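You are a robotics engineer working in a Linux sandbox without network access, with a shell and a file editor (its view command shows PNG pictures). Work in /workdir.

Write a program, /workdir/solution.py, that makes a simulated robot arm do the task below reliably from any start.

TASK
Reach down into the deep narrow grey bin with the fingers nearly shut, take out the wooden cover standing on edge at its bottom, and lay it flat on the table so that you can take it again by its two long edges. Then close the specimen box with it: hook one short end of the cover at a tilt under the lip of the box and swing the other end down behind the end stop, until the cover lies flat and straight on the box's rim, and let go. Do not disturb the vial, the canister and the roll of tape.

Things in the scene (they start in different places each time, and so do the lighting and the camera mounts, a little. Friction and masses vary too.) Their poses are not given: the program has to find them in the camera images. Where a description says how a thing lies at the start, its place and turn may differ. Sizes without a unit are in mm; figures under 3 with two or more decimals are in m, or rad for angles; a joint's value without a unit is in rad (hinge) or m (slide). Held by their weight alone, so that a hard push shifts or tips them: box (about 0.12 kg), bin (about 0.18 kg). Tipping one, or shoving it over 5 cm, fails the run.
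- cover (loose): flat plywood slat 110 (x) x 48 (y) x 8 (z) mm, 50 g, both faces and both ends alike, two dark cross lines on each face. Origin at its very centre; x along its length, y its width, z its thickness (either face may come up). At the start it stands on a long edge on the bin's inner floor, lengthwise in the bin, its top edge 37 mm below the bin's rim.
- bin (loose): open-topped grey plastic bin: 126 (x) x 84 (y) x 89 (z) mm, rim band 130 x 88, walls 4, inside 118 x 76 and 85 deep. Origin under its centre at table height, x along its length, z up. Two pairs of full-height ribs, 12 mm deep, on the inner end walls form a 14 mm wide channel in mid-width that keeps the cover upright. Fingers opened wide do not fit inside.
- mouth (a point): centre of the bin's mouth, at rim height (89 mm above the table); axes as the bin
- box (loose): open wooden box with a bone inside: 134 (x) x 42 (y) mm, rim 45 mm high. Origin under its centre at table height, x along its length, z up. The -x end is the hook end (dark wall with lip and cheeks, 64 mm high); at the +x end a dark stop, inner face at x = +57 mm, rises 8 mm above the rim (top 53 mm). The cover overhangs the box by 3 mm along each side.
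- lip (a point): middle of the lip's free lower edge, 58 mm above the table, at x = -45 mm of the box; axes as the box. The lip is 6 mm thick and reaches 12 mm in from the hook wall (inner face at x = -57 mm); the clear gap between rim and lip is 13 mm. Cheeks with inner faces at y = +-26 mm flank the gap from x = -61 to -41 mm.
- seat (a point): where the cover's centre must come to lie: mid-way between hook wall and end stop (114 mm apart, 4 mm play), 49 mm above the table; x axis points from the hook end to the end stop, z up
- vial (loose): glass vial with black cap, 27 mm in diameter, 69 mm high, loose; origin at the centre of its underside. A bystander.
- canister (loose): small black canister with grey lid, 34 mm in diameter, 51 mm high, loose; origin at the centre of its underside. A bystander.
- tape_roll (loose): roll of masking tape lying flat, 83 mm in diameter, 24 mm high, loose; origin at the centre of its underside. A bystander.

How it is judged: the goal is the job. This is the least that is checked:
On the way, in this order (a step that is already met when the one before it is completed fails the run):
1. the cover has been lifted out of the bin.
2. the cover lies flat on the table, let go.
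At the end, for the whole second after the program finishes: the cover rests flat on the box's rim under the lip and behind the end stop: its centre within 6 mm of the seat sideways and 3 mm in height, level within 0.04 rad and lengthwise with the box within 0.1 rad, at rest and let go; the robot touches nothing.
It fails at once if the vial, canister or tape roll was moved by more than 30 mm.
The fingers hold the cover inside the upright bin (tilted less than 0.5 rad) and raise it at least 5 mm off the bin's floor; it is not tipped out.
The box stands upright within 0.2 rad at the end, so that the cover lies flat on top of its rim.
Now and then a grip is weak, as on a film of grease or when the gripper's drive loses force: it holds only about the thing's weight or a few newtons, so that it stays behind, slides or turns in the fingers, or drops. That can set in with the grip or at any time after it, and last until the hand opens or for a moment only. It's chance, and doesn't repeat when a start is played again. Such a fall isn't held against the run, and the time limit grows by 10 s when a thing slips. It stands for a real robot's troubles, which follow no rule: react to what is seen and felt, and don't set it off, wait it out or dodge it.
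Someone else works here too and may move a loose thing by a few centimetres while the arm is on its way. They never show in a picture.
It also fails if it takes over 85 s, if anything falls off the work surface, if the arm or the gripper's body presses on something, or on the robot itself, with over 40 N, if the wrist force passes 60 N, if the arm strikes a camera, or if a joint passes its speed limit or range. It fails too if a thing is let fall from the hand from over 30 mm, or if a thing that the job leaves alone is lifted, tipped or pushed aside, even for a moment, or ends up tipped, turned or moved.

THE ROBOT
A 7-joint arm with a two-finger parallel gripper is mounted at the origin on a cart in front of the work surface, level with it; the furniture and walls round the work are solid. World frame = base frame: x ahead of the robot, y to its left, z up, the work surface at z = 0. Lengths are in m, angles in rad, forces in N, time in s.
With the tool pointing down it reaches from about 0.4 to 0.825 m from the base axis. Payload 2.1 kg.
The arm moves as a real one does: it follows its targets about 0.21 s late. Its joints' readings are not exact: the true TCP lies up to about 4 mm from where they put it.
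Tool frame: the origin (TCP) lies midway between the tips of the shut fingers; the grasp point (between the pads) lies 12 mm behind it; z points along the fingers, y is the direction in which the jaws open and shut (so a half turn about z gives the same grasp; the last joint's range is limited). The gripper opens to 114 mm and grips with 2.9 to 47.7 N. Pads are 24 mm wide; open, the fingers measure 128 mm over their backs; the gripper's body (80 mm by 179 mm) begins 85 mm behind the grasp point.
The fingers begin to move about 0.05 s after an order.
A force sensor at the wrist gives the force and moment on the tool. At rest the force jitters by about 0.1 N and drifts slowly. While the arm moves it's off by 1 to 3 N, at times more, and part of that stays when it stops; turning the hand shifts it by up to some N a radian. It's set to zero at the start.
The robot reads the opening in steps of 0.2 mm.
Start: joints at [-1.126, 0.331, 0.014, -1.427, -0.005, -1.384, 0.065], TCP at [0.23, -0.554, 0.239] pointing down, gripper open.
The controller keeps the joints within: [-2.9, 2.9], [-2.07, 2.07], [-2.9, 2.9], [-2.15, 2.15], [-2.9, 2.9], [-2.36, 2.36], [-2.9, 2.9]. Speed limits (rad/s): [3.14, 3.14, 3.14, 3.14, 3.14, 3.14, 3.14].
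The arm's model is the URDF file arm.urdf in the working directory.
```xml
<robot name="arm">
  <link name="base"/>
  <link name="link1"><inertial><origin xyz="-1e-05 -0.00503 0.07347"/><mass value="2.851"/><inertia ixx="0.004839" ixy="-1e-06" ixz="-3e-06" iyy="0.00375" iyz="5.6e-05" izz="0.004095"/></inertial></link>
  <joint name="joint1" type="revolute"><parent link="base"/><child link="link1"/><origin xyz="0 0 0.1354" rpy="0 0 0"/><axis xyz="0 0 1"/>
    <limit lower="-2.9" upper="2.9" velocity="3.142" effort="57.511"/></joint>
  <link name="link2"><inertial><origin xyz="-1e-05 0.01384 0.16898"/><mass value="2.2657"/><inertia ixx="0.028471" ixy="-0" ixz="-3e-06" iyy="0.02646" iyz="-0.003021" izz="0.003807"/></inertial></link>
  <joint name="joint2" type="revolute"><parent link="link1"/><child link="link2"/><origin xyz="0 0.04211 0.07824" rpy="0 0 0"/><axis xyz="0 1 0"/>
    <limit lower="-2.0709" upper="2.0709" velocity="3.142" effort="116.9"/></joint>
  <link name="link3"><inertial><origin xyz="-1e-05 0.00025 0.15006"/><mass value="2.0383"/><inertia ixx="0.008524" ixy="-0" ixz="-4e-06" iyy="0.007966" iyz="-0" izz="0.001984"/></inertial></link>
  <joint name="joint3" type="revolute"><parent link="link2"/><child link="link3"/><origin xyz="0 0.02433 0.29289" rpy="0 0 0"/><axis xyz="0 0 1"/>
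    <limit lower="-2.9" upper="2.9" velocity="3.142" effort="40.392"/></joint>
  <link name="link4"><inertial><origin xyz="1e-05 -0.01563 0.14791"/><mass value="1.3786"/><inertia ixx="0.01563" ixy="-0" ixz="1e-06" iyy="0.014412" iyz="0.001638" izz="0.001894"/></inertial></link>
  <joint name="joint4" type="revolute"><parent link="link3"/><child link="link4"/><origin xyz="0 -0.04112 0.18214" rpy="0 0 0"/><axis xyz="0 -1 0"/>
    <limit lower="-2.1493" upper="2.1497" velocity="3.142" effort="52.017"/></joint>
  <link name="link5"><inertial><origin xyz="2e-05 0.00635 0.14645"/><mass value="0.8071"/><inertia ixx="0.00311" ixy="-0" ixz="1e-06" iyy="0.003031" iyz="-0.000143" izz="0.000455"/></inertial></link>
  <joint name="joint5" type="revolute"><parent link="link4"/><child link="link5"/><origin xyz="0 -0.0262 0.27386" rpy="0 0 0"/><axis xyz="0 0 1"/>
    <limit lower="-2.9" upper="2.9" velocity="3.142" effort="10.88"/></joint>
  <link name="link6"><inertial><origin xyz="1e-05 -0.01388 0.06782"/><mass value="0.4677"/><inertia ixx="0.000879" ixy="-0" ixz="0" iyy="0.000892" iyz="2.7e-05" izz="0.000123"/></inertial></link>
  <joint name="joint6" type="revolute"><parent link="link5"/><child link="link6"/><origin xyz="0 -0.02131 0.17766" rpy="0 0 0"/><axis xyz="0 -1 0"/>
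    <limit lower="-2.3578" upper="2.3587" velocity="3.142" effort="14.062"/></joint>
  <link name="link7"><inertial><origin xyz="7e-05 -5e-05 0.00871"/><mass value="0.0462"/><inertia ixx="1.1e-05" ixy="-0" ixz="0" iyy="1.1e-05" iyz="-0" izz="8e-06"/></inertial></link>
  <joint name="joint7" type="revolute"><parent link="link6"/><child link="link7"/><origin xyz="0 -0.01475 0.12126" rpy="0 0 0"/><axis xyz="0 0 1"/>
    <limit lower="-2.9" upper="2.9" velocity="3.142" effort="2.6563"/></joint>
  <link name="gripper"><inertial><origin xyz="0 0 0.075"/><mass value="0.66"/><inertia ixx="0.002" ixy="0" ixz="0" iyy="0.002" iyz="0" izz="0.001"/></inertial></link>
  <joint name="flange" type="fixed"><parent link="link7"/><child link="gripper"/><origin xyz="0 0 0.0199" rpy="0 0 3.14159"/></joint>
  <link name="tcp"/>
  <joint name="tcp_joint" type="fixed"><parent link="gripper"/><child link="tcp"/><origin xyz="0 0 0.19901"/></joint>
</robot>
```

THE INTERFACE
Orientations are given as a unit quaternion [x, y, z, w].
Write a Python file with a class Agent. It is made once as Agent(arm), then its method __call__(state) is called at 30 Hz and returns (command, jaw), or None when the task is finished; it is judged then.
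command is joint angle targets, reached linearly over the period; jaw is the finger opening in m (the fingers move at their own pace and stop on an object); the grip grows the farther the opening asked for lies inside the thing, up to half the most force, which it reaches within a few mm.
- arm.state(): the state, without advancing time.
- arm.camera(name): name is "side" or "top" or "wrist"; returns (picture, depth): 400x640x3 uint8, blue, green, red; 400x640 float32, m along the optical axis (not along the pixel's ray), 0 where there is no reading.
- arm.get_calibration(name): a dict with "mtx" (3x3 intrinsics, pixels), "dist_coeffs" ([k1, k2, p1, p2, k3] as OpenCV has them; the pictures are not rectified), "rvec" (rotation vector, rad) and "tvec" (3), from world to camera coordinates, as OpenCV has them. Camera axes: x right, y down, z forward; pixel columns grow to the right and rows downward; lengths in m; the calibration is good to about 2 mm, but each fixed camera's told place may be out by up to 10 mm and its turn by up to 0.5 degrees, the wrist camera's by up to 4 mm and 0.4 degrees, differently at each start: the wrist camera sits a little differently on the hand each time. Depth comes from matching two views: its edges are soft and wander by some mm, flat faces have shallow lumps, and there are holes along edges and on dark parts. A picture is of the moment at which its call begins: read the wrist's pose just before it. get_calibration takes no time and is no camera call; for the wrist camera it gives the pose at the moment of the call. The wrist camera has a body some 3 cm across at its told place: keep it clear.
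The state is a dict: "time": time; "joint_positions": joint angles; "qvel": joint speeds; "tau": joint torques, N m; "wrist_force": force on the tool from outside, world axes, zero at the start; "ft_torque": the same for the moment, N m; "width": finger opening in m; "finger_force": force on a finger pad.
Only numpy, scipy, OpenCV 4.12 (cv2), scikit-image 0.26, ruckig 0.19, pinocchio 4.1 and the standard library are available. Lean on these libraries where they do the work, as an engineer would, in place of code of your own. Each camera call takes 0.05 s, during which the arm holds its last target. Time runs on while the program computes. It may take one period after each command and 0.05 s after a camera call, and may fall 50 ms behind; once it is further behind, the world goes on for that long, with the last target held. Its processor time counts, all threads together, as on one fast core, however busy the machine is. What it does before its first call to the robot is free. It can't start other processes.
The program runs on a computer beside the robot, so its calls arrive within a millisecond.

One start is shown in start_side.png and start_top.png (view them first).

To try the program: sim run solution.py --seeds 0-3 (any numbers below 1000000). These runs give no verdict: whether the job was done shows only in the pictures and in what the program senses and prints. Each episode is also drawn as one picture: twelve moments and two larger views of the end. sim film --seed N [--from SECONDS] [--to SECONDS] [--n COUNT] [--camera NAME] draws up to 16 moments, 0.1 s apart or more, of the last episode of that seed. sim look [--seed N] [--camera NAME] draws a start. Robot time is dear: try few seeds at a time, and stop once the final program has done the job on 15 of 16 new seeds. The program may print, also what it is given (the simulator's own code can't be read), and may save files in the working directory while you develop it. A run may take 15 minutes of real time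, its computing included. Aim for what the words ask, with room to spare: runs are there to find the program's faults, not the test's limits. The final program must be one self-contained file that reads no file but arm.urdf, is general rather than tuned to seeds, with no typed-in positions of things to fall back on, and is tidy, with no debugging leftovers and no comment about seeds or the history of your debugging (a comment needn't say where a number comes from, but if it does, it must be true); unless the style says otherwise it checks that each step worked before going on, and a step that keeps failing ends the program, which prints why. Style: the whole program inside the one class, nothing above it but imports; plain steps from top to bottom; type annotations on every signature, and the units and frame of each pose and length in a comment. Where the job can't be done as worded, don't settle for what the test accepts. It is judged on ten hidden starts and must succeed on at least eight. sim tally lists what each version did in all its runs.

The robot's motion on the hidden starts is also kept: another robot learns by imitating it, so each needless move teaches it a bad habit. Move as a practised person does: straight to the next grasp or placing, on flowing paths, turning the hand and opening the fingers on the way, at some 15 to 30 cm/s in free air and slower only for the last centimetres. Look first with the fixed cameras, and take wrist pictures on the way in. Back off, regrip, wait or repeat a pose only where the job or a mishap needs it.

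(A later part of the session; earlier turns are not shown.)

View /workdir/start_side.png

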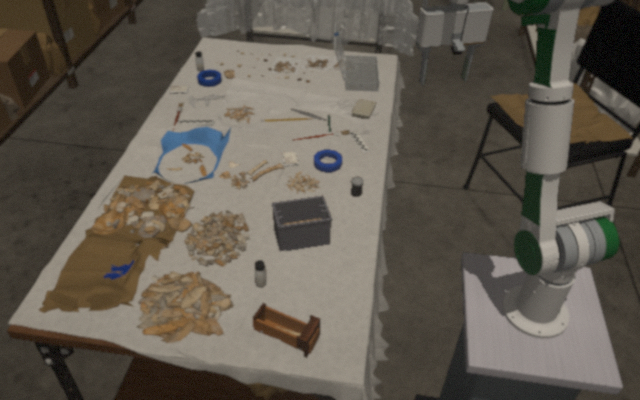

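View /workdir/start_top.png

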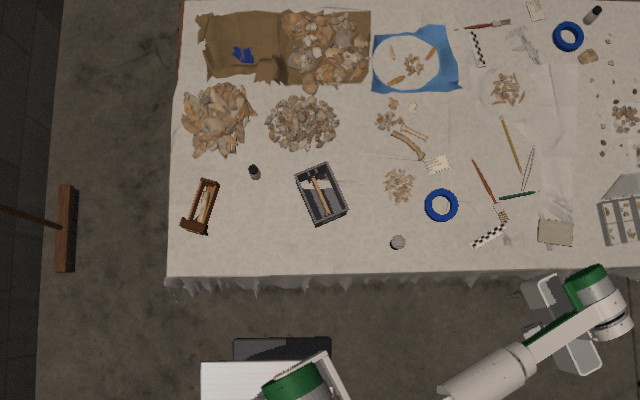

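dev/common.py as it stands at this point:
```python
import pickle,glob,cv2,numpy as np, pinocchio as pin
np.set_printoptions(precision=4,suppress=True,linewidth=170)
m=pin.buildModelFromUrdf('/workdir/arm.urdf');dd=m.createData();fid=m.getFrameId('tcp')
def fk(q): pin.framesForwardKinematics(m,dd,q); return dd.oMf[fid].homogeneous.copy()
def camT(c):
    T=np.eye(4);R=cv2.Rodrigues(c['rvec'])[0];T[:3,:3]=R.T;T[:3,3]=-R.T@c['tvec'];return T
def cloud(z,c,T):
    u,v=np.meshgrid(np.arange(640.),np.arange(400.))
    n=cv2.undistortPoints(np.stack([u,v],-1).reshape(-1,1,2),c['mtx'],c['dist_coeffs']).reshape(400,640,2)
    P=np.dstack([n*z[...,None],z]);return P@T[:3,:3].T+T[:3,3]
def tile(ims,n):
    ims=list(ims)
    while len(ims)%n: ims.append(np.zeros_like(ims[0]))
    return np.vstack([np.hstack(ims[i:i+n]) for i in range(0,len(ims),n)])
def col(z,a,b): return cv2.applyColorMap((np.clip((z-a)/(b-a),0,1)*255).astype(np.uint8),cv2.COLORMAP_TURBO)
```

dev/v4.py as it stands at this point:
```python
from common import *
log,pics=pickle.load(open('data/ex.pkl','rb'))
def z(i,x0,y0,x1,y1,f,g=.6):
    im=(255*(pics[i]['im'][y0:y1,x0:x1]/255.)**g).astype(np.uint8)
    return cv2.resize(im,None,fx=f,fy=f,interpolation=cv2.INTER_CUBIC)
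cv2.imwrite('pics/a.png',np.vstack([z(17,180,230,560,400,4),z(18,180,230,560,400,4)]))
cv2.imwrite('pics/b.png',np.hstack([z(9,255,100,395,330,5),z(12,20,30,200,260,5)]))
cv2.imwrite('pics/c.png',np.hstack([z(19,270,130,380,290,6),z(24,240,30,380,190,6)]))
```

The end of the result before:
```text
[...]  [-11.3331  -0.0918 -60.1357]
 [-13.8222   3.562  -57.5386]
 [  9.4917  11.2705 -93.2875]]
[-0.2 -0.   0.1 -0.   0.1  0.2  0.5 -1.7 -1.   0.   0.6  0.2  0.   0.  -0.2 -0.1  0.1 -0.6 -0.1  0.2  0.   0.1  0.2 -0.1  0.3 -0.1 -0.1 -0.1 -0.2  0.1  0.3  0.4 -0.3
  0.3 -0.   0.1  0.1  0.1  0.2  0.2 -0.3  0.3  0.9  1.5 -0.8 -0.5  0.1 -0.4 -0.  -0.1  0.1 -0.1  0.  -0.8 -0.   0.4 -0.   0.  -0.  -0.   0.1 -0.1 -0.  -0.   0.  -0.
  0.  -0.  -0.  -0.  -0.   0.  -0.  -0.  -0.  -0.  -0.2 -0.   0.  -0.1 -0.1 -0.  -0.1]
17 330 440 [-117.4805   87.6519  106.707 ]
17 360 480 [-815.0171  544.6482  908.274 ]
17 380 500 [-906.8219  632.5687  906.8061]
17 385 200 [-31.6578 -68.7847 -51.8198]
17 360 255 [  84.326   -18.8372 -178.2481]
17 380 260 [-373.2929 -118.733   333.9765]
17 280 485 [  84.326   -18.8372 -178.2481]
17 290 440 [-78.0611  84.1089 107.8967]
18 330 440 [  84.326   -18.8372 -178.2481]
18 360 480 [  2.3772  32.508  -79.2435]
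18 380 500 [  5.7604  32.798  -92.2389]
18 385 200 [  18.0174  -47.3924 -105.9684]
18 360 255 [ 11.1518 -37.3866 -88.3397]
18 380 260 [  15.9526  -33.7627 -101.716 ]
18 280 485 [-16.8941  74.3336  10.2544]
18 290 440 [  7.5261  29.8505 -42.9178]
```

```bash
cd /workdir; cat > dev/v6.py <<'E'
from common import *
from scipy.optimize import least_squares
from scipy.ndimage import map_coordinates
log,pics=pickle.load(open('data/ex.pkl','rb'))
c=pics[17]['c'];X0=np.linalg.inv(pics[17]['T'])@camT(c)
def proj(P,X):
    Q=(P-X[:3,3])@X[:3,:3];return cv2.projectPoints(Q,np.zeros(3),np.zeros(3),c['mtx'],c['dist_coeffs'])[0][:,0]
def mk(x):
    X=X0.copy();X[:3,3]+=x[:3]/1000;X[:3,:3]=cv2.Rodrigues(x[3:6]/1000)[0]@X[:3,:3];return X
def pts(g,w,s):
    a,b0,b1,px,pz,py,a1,px1=g
    L=[((a,b0,0),(a1,b1,-80),30,.04,1),((a,4.3,0),(a,6.2,0),3,0,1),((px,py,pz),(-px,py,pz),10,.1,.9),((-px,py,pz),(-px1,py,-55),20,.05,.9)]
    P=[];D=[]
    for p,q,n,t0,t1 in L:
        p=np.array(p);q=np.array(q);t=np.linspace(t0,t1,n)[:,None];P.append(p+t*(q-p));D.append(np.tile((q-p)/np.linalg.norm(q-p),(n,1)))
    P=np.vstack(P)/1000;D=np.vstack(D);P[:,1]+=w/2;P[:,1]*=s;D[:,1]*=s;return P,D
x=np.r_[1.7,-1.74,.5,-6.7,0,3,10.4,6.85,10.7,10.6,-3.4,-.2,9.6,11.3]
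p=pics[20];Pc=cloud(p['z'],c,np.eye(4));W=cloud(p['z'],c,camT(p['c']));ok=(p['z']>0)&(abs(W[...,2])<.004)&(abs(W[...,1]+.04)<.07)&(abs(W[...,0]-.48)<.07);Pc=Pc[ok][::20]
def tab(x):
    T=p['T']@mk(x);W=Pc@T[:3,:3].T+T[:3,3];return np.linalg.lstsq(np.c_[W[:,:2]-p['T'][:2,3],np.ones(len(W))],W[:,2],rcond=None)[0]
for wt in (0,1):
  for it in range(4):
    obs=[]
    for i in (15,16,17,18,20,21):
        g=pics[i]['im'].astype(float).mean(2)
        for s in(-1,1):
            P,D=pts(x[6:],pics[i]['s']['width'],s);u=proj(P,mk(x));t=proj(P+D*1e-3,mk(x))-u;n=np.c_[-t[:,1],t[:,0]]/np.linalg.norm(t,axis=1)[:,None]
            o=np.arange(-3,3.01,.25);S=u[:,None]+o[None,:,None]*n[:,None];pr=map_coordinates(g,[S[...,1],S[...,0]],order=1)
            d=np.diff(pr,axis=1);tot=d.sum(1);d=np.clip(d*np.sign(tot)[:,None],0,None)**2;e=(d*(o[1:]-.125)).sum(1)/d.sum(1)
            obs.append((i,s,u+e[:,None]*n,n,abs(tot)>50))
    def res(x):
        r=[((proj(pts(x[6:],pics[i]['s']['width'],s)[0],mk(x))-u)*n).sum(1)[k] for i,s,u,n,k in obs]
        return np.r_[np.concatenate(r),x[:3]/10,x[3:6]/8,(tab(x)[2]+.0018)*5000*wt,(x[6]-12)/1,(x[12]-12),x[9]-11,(x[13]-x[9])*2]
    o=least_squares(res,x,loss='soft_l1',f_scale=.5);x=o.x
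  print(x,o.fun.std(),tab(x));print(np.sqrt(np.diag(np.linalg.inv(o.jac.T@o.jac)))*.4)
np.save('data/X0.npy',mk(x))
E
python3 dev/v6.py
```

```text
[ 2.7722 -1.1043 -0.3433 -4.0579  1.3173  3.3774 11.5166  6.9393 10.1916  9.5839 -4.1816 -0.1994 11.8446  9.4866] 0.35491982567253466 [-0.0076  0.0015  0.0013]
[0.5028 0.1207 0.4091 0.5862 2.7813 0.6136 0.4041 0.0719 0.0868 0.3908 0.3144 0.0387 0.3634 0.3735]
[ 2.5139 -1.2122  1.1549 -5.0145  1.4275  3.129  11.817   6.707  10.2681  9.5193 -3.1983 -0.3035 11.5317  9.4837] 0.46546916771279534 [-0.0075  0.0006 -0.0002]
[0.5556 0.1242 0.4031 0.5913 2.7742 0.6411 0.369  0.0707 0.094  0.3756 0.3131 0.0385 0.407  0.3779]
```

```bash
cd /workdir; cat > dev/v4.py <<'E'
from common import *
log,pics=pickle.load(open('data/ex.pkl','rb'))
def z(i,x0,y0,x1,y1,f,g=.6):
    im=(255*(pics[i]['im'][y0:y1,x0:x1]/255.)**g).astype(np.uint8)
    return cv2.resize(im,None,fx=f,fy=f,interpolation=cv2.INTER_NEAREST)
cv2.imwrite('pics/a.png',np.vstack([z(i,270,235,450,290,8) for i in (18,20,13)]))
E
python3 dev/v4.py; sed -i 's/(15,16,17,18,20,21)/(15,16,17,18,21,22)/' dev/v6.py; python3 dev/v6.py
```

View /workdir/pics/a.png

```text
[ 2.7423 -1.1128 -0.2396 -4.2151  1.083   3.3201 11.5365  6.8952 10.1633  9.6125 -4.2139 -0.2412 11.8375  9.527 ] 0.3309291287969714 [-0.0078  0.0014  0.0012]
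[0.4991 0.1219 0.4089 0.5899 2.7403 0.6039 0.4006 0.0739 0.0887 0.3872 0.3243 0.0395 0.3627 0.3729]
[ 2.4347 -1.2114  1.2484 -5.081   1.4083  3.0656 11.8396  6.6586 10.2435  9.5955 -3.1761 -0.3372 11.4871  9.5535] 0.449018525151725 [-0.0075  0.0005 -0.0003]
[0.5661 0.1256 0.4054 0.598  2.8039 0.627  0.3683 0.0731 0.0966 0.3779 0.324  0.0397 0.416  0.3823]
```

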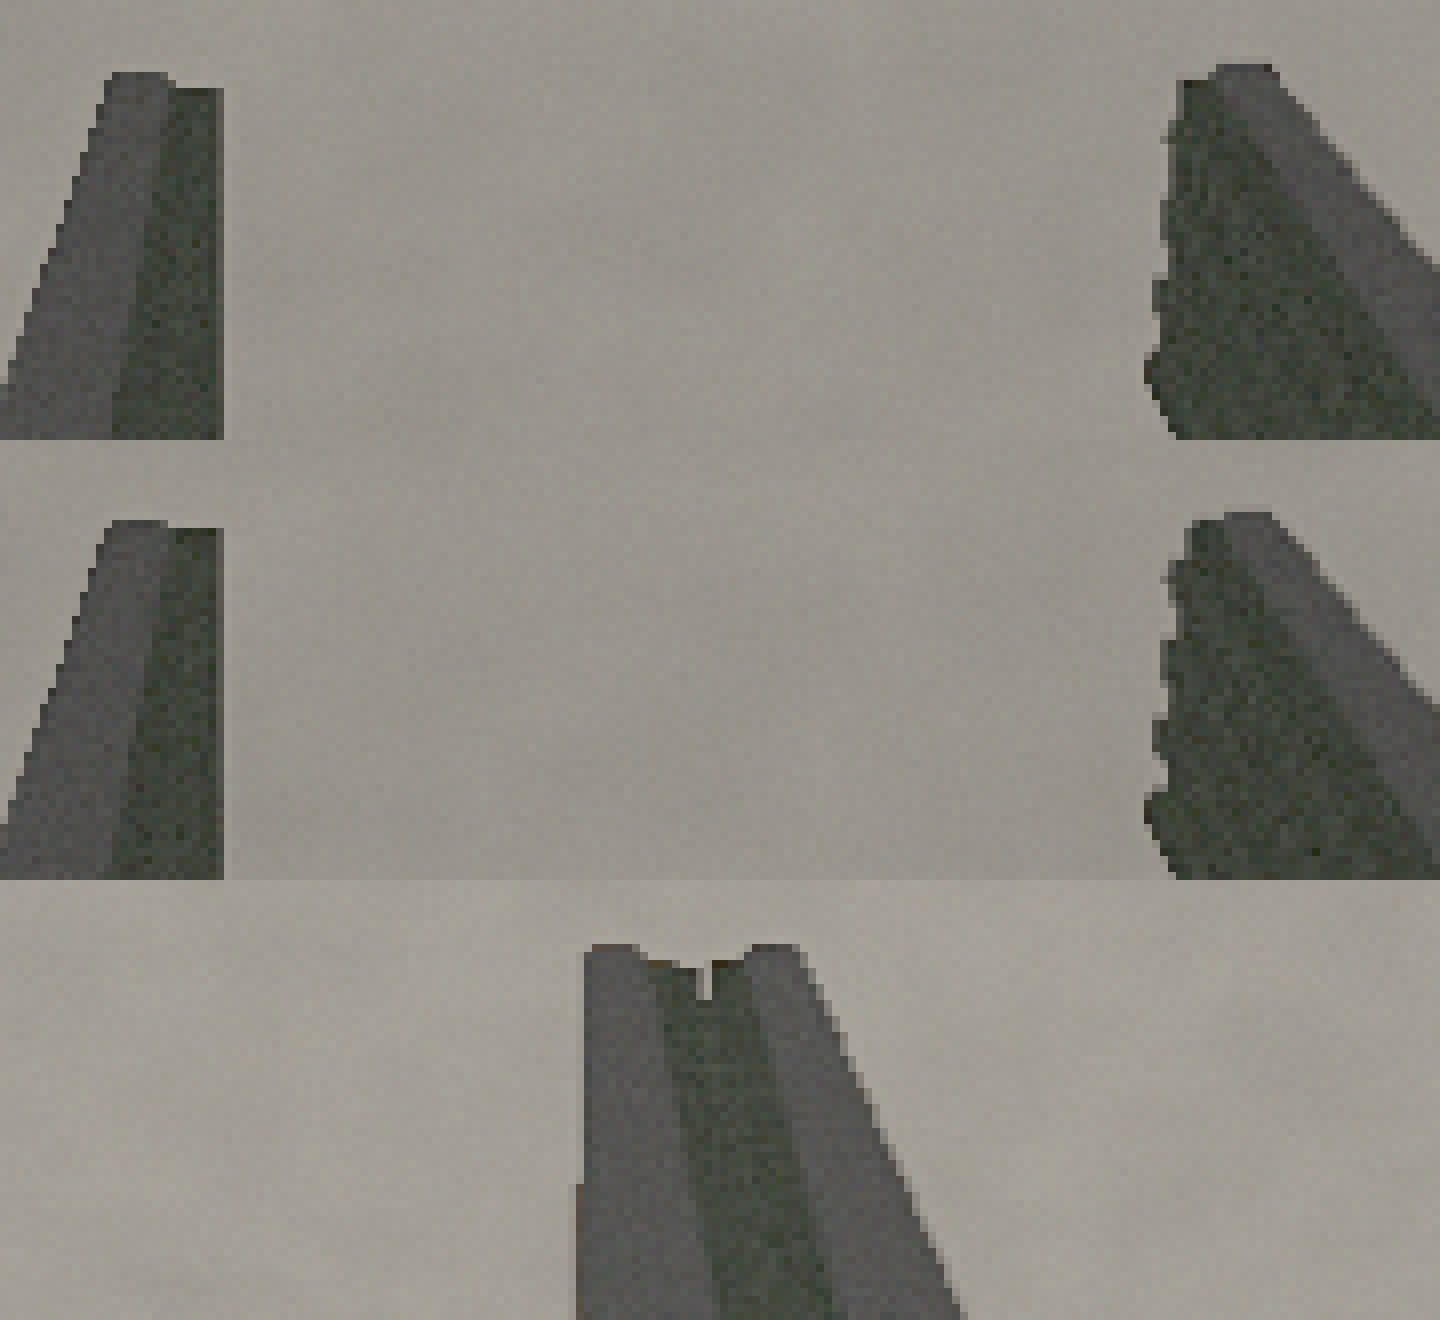

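```bash
cd /workdir; cat > dev/shape.py <<'E'
from common import *
from scipy.optimize import least_squares
import itertools
log,pics=pickle.load(open('data/ex.pkl','rb'))
c=pics[17]['c'];K=c['mtx'];X0=np.linalg.inv(pics[17]['T'])@camT(c)
def se3(x):
    T=np.eye(4);T[:3,3]=x[:3];T[:3,:3]=cv2.Rodrigues(np.array(x[3:6],float))[0];return T
def ap(T,P): return P@T[:3,:3].T+T[:3,3]
def pr(Q): return Q[:,:2]/Q[:,2:]*K[0,0]+K[:2,2]
def cub(*b): return np.array(list(itertools.product(b[0:2],b[2:4],b[4:6])))/1000
def hull(u): return cv2.convexHull(u.astype(np.float32),returnPoints=False)[:,0]
def inside(u,h,m):
    e=np.roll(h,-1,0)-h;n=np.c_[e[:,1],-e[:,0]]/np.linalg.norm(e,axis=1)[:,None]
    return (u@n.T-(h*n).sum(1)<m).all(1)
def samples(parts,T,occ=(),use=None):
    U=[pr(ap(T,p)) for p in parts];H=[hull(u) for u in U];out=[]
    for k,(u,h) in enumerate(zip(U,H)):
        for a,b in zip(h,np.roll(h,-1)):
            e=u[b]-u[a];L=np.linalg.norm(e);n=np.array([e[1],-e[0]])/L
            if L<5: continue
            t=np.arange(2.,L-1.5,2)/L;P=parts[k][a]+t[:,None]*(parts[k][b]-parts[k][a]);v=pr(ap(T,P));ok=(v[:,0]>6)&(v[:,0]<633)&(v[:,1]>6)&(v[:,1]<393)
            for j in range(len(parts)):
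                if j!=k: ok&=~inside(v+n*.3,U[j][H[j]],0)&~inside(v+n*3,U[j][H[j]],0)
            for o in occ: ok&=~inside(v,o,5)
            out+=[(k,a,b,tt,*vv,*n) for tt,vv in zip(t[ok],v[ok])]
    return np.array(out)
def measure(im,S,R):
    u=S[:,4:6];n=S[:,6:8];o=np.arange(-R,R+.01,.5);M=(u[:,None]+o[None,:,None]*n[:,None]).astype(np.float32)
    p=cv2.remap(im,M,None,cv2.INTER_LINEAR)[...,1];d=np.clip(np.diff(p,axis=1),0,None)**2;e=(d*(o[1:]-.25)).sum(1)/(d.sum(1)+1e-9)
    return u+e[:,None]*n,(p[:,-1]-p[:,0]>35)&(p[:,-1]>95)
def resid(parts,T,S,u):
    V=np.array(parts);k,a,b=S[:,:3].astype(int).T;P=V[k,a]+S[:,3:4]*(V[k,b]-V[k,a]);return ((pr(ap(T,P))-u)*S[:,6:8]).sum(1)
IM={i:cv2.undistort(p['im'],K,c['dist_coeffs']).astype(np.float32) for i,p in enumerate(pics) if p['n']=='wrist'}
def draw(i,S,ok,f=3):
    im=cv2.resize((255*(IM[i]/255)**.6).astype(np.uint8),None,fx=f,fy=f,interpolation=cv2.INTER_NEAREST)
    for s,k in zip(S,ok): cv2.circle(im,tuple(((s[4:6]+.5)*f-.5).round().astype(int)),1,(0,255,0) if k else (0,0,255),-1)
    return im
def fingers(g,w):
    a,b0,b1,a1,px,pz,py,tz,cz,cx,i0=g;out=[]
    for s in(-1,1):
        W=np.array([(sx*x,y,z) for sx in(-1,1) for x,y,z in[(a,b0,tz),(a,i0,tz),(a1,b1,-90),(a1,i0,-90)]])/1000
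        for P in (W,cub(-px,px,py,4,-58,pz),cub(-cx,cx,i0,60,cz-10,cz)):
            P=P.copy();P[:,1]=s*(P[:,1]+w/2);out.append(P)
    return out
def mk(x):
    X=X0.copy();X[:3,3]+=x[:3]/1000;X[:3,:3]=cv2.Rodrigues(x[3:6]/1000)[0]@X[:3,:3];return X
if __name__=='__main__':
  x=np.r_[2.7,-1.1,0,-4.2,1,3.3,11.6,6.9,10.6,11.8,9.6,-4,-.2,0,-92,12,3.5];x00=x.copy()
  p=pics[20];Pc=cloud(p['z'],c,np.eye(4));W=cloud(p['z'],c,camT(p['c']));ok=(p['z']>0)&(abs(W[...,2])<.004)&(abs(W[...,1]+.04)<.07)&(abs(W[...,0]-.48)<.07);Pc=Pc[ok][::20]
  def tab(x):
    W=ap(p['T']@mk(x),Pc);return np.linalg.lstsq(np.c_[W[:,:2]-p['T'][:2,3],np.ones(len(W))],W[:,2],rcond=None)[0]
  for it in range(4):
    obs=[]
    for i in (3,4,5,8,12,15,16,17,18,21,22):
        w=pics[i]['s']['width'];S=samples(fingers(x[6:],w),np.linalg.inv(mk(x)));u,ok=measure(IM[i],S,3);obs.append((i,w,S[ok],u[ok]))
    def res(x): return np.r_[np.concatenate([resid(fingers(x[6:],w),np.linalg.inv(mk(x)),S,u) for i,w,S,u in obs]),x[:3]/5,x[3:6]/4,(tab(x)[2]+.0006)*20000,(x[6:]-x00[6:])/3]
    o=least_squares(res,x,loss='soft_l1',f_scale=.5);x=o.x
    print(x,o.fun.std(),tab(x))
  np.save('data/X0.npy',mk(x));np.save('data/fx.npy',x)
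  ims=[]
  for i in (17,18):
    S=samples(fingers(x[6:],pics[i]['s']['width']),np.linalg.inv(mk(x)));u,ok=measure(IM[i],S,3);ims.append(draw(i,S,ok)[690:,400:])
  cv2.imwrite('pics/a.png',np.vstack(ims))
E
python3 dev/shape.py
cat > dev/shape2.py <<'E'
from shape import *
X=np.load('data/X0.npy');fx=np.load('data/fx.npy')
def box(g):
    x0,x1,hy,hx,cx,sx,sy,top,sz,cz,hz=g
    return [cub(x0,x1,-21,21,0,45),cub(hx,-57,-hy,hy,hz,top),cub(-57,-45,-hy,hy,58,top),cub(cx,-41,26,hy,cz,top),cub(cx,-41,-hy,-26,cz,top),cub(57,sx,-sy,sy,sz,53)]
def binn(g):
    return [cub(-63,63,-42,42,0,89),cub(-65,65,-44,44,g[0],g[1])]
for name,model,g0,p0,ids in[('box',box,[-67,67,30,-65,-61,64,22,64,0,0,0],[.527,.104,0,0,0,-.42],[5,6,7,8,9,12,15]),('bin',binn,[83,89],[.535,-.195,0,0,0,.13],[3,4,5,21,22,25])]:
  g=np.array(g0,float);poses=np.array([p0]*len(ids));p0=np.array(p0)
  def cam(i): return np.linalg.inv(pics[i]['T']@X)
  def occ(i):
    U=[pr(ap(np.linalg.inv(X),f)) for f in fingers(fx[6:],pics[i]['s']['width'])];return [u[hull(u)] for u in U]
  for it,R in enumerate([20,15,10,8,6,5,4,3,3,3]):
    obs=[]
    for i,p in zip(ids,poses):
        S=samples(model(g),cam(i)@se3(p),occ(i));u,ok=measure(IM[i],S,R);obs.append((i,S[ok],u[ok]))
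    def res(x):
        gg=x[:len(g)];pp=x[len(g):].reshape(-1,6)/1000
        return np.r_[np.concatenate([resid(model(gg),cam(i)@se3(p),S,u) for (i,S,u),p in zip(obs,pp)]),(gg-g0)/(3 if it>3 else .01),((pp-pp.mean(0))/.001).ravel(),(pp[:,2:5]/([.003,.01,.01] if it>3 else [.0001,.001,.001])).ravel()]
    o=least_squares(res,np.r_[g,poses.ravel()*1000],loss='soft_l1',f_scale=.5,max_nfev=15);g=o.x[:len(g)];poses=o.x[len(g):].reshape(-1,6)/1000
  print(name,g,o.fun.std());print(poses)
  ims=[]
  for i,p in zip(ids,poses):
    S=samples(model(g),cam(i)@se3(p),occ(i));u,ok=measure(IM[i],S,3);im=draw(i,S,ok);cx,cy=(S[:,4:6].min(0)+S[:,4:6].max(0))*1.5
    ims.append(cv2.getRectSubPix(im,(620,760),(cx,cy)))
  cv2.imwrite(f'pics/{name}.png',tile(ims[:6],3))
E
python3 dev/shape2.py
```

View /workdir/pics/a.png

View /workdir/pics/box.png

View /workdir/pics/bin.png

```text
[  2.0846  -1.1253   1.2233  -4.0521   5.0887   2.6422  11.8958   6.7672  10.6009  11.6525   9.5239  -2.4055  -0.3002   1.1223 -91.2901  12.9488   2.9488] 0.3603074160285594 [-0.0038  0.0015 -0.0006]
[  1.9643  -1.0746   1.2     -3.8807   5.3087   2.8722  11.7345   6.8042  10.5452  11.6249   9.5944  -2.4111  -0.3035   1.3641 -91.1211  13.1473   2.8777] 0.3818128724103427 [-0.0036  0.0017 -0.0006]
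[  1.8739  -1.0669   1.1635  -3.7874   5.7191   2.817   11.7137   6.8072  10.535   11.5871   9.6195  -2.3988  -0.3036   1.3797 -91.0762  13.2709   2.8504] 0.3792657045248337 [-0.0032  0.0018 -0.0006]
[  1.845   -1.0633   1.1379  -3.7765   6.0204   2.8249  11.7248   6.8142  10.5224  11.6027   9.5997  -2.4066  -0.3057   1.4348 -91.0488  13.2877   2.8424] 0.3940580811667342 [-0.0029  0.0018 -0.0006]
box [-67.0018  69.7885  31.2253 -64.3806 -60.9992  67.6494  20.9037  63.7693   0.8045   1.1364   0.3353] 0.4693534308766714
[[ 0.5306  0.1235 -0.011   0.0041  0.0005 -0.3883]
 [ 0.5306  0.1203 -0.0104  0.0034  0.0005 -0.3883]
 [ 0.5309  0.1174 -0.0083 -0.0062  0.0008 -0.3882]
 [ 0.531   0.1174 -0.0084  0.0029  0.0007 -0.3883]
 [ 0.5305  0.1178 -0.0076  0.0028  0.0006 -0.3885]
 [ 0.5307  0.1213 -0.0084  0.0054  0.0004 -0.3883]
 [ 0.5307  0.1213 -0.0083  0.0059  0.0004 -0.3881]]
bin [79.3838 86.0775] 0.2706487125454561
[[ 0.5301 -0.2115 -0.0015  0.002   0.0008  0.1455]
 [ 0.5301 -0.2118 -0.0016  0.0018  0.0008  0.1456]
 [ 0.5301 -0.2127 -0.0018  0.0011  0.0008  0.1452]
 [ 0.5297 -0.2115 -0.0015  0.0034  0.001   0.1456]
 [ 0.5294 -0.2115 -0.0014  0.0016  0.0006  0.1456]
 [ 0.5295 -0.2119 -0.0015  0.0017  0.0009  0.1457]]
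```

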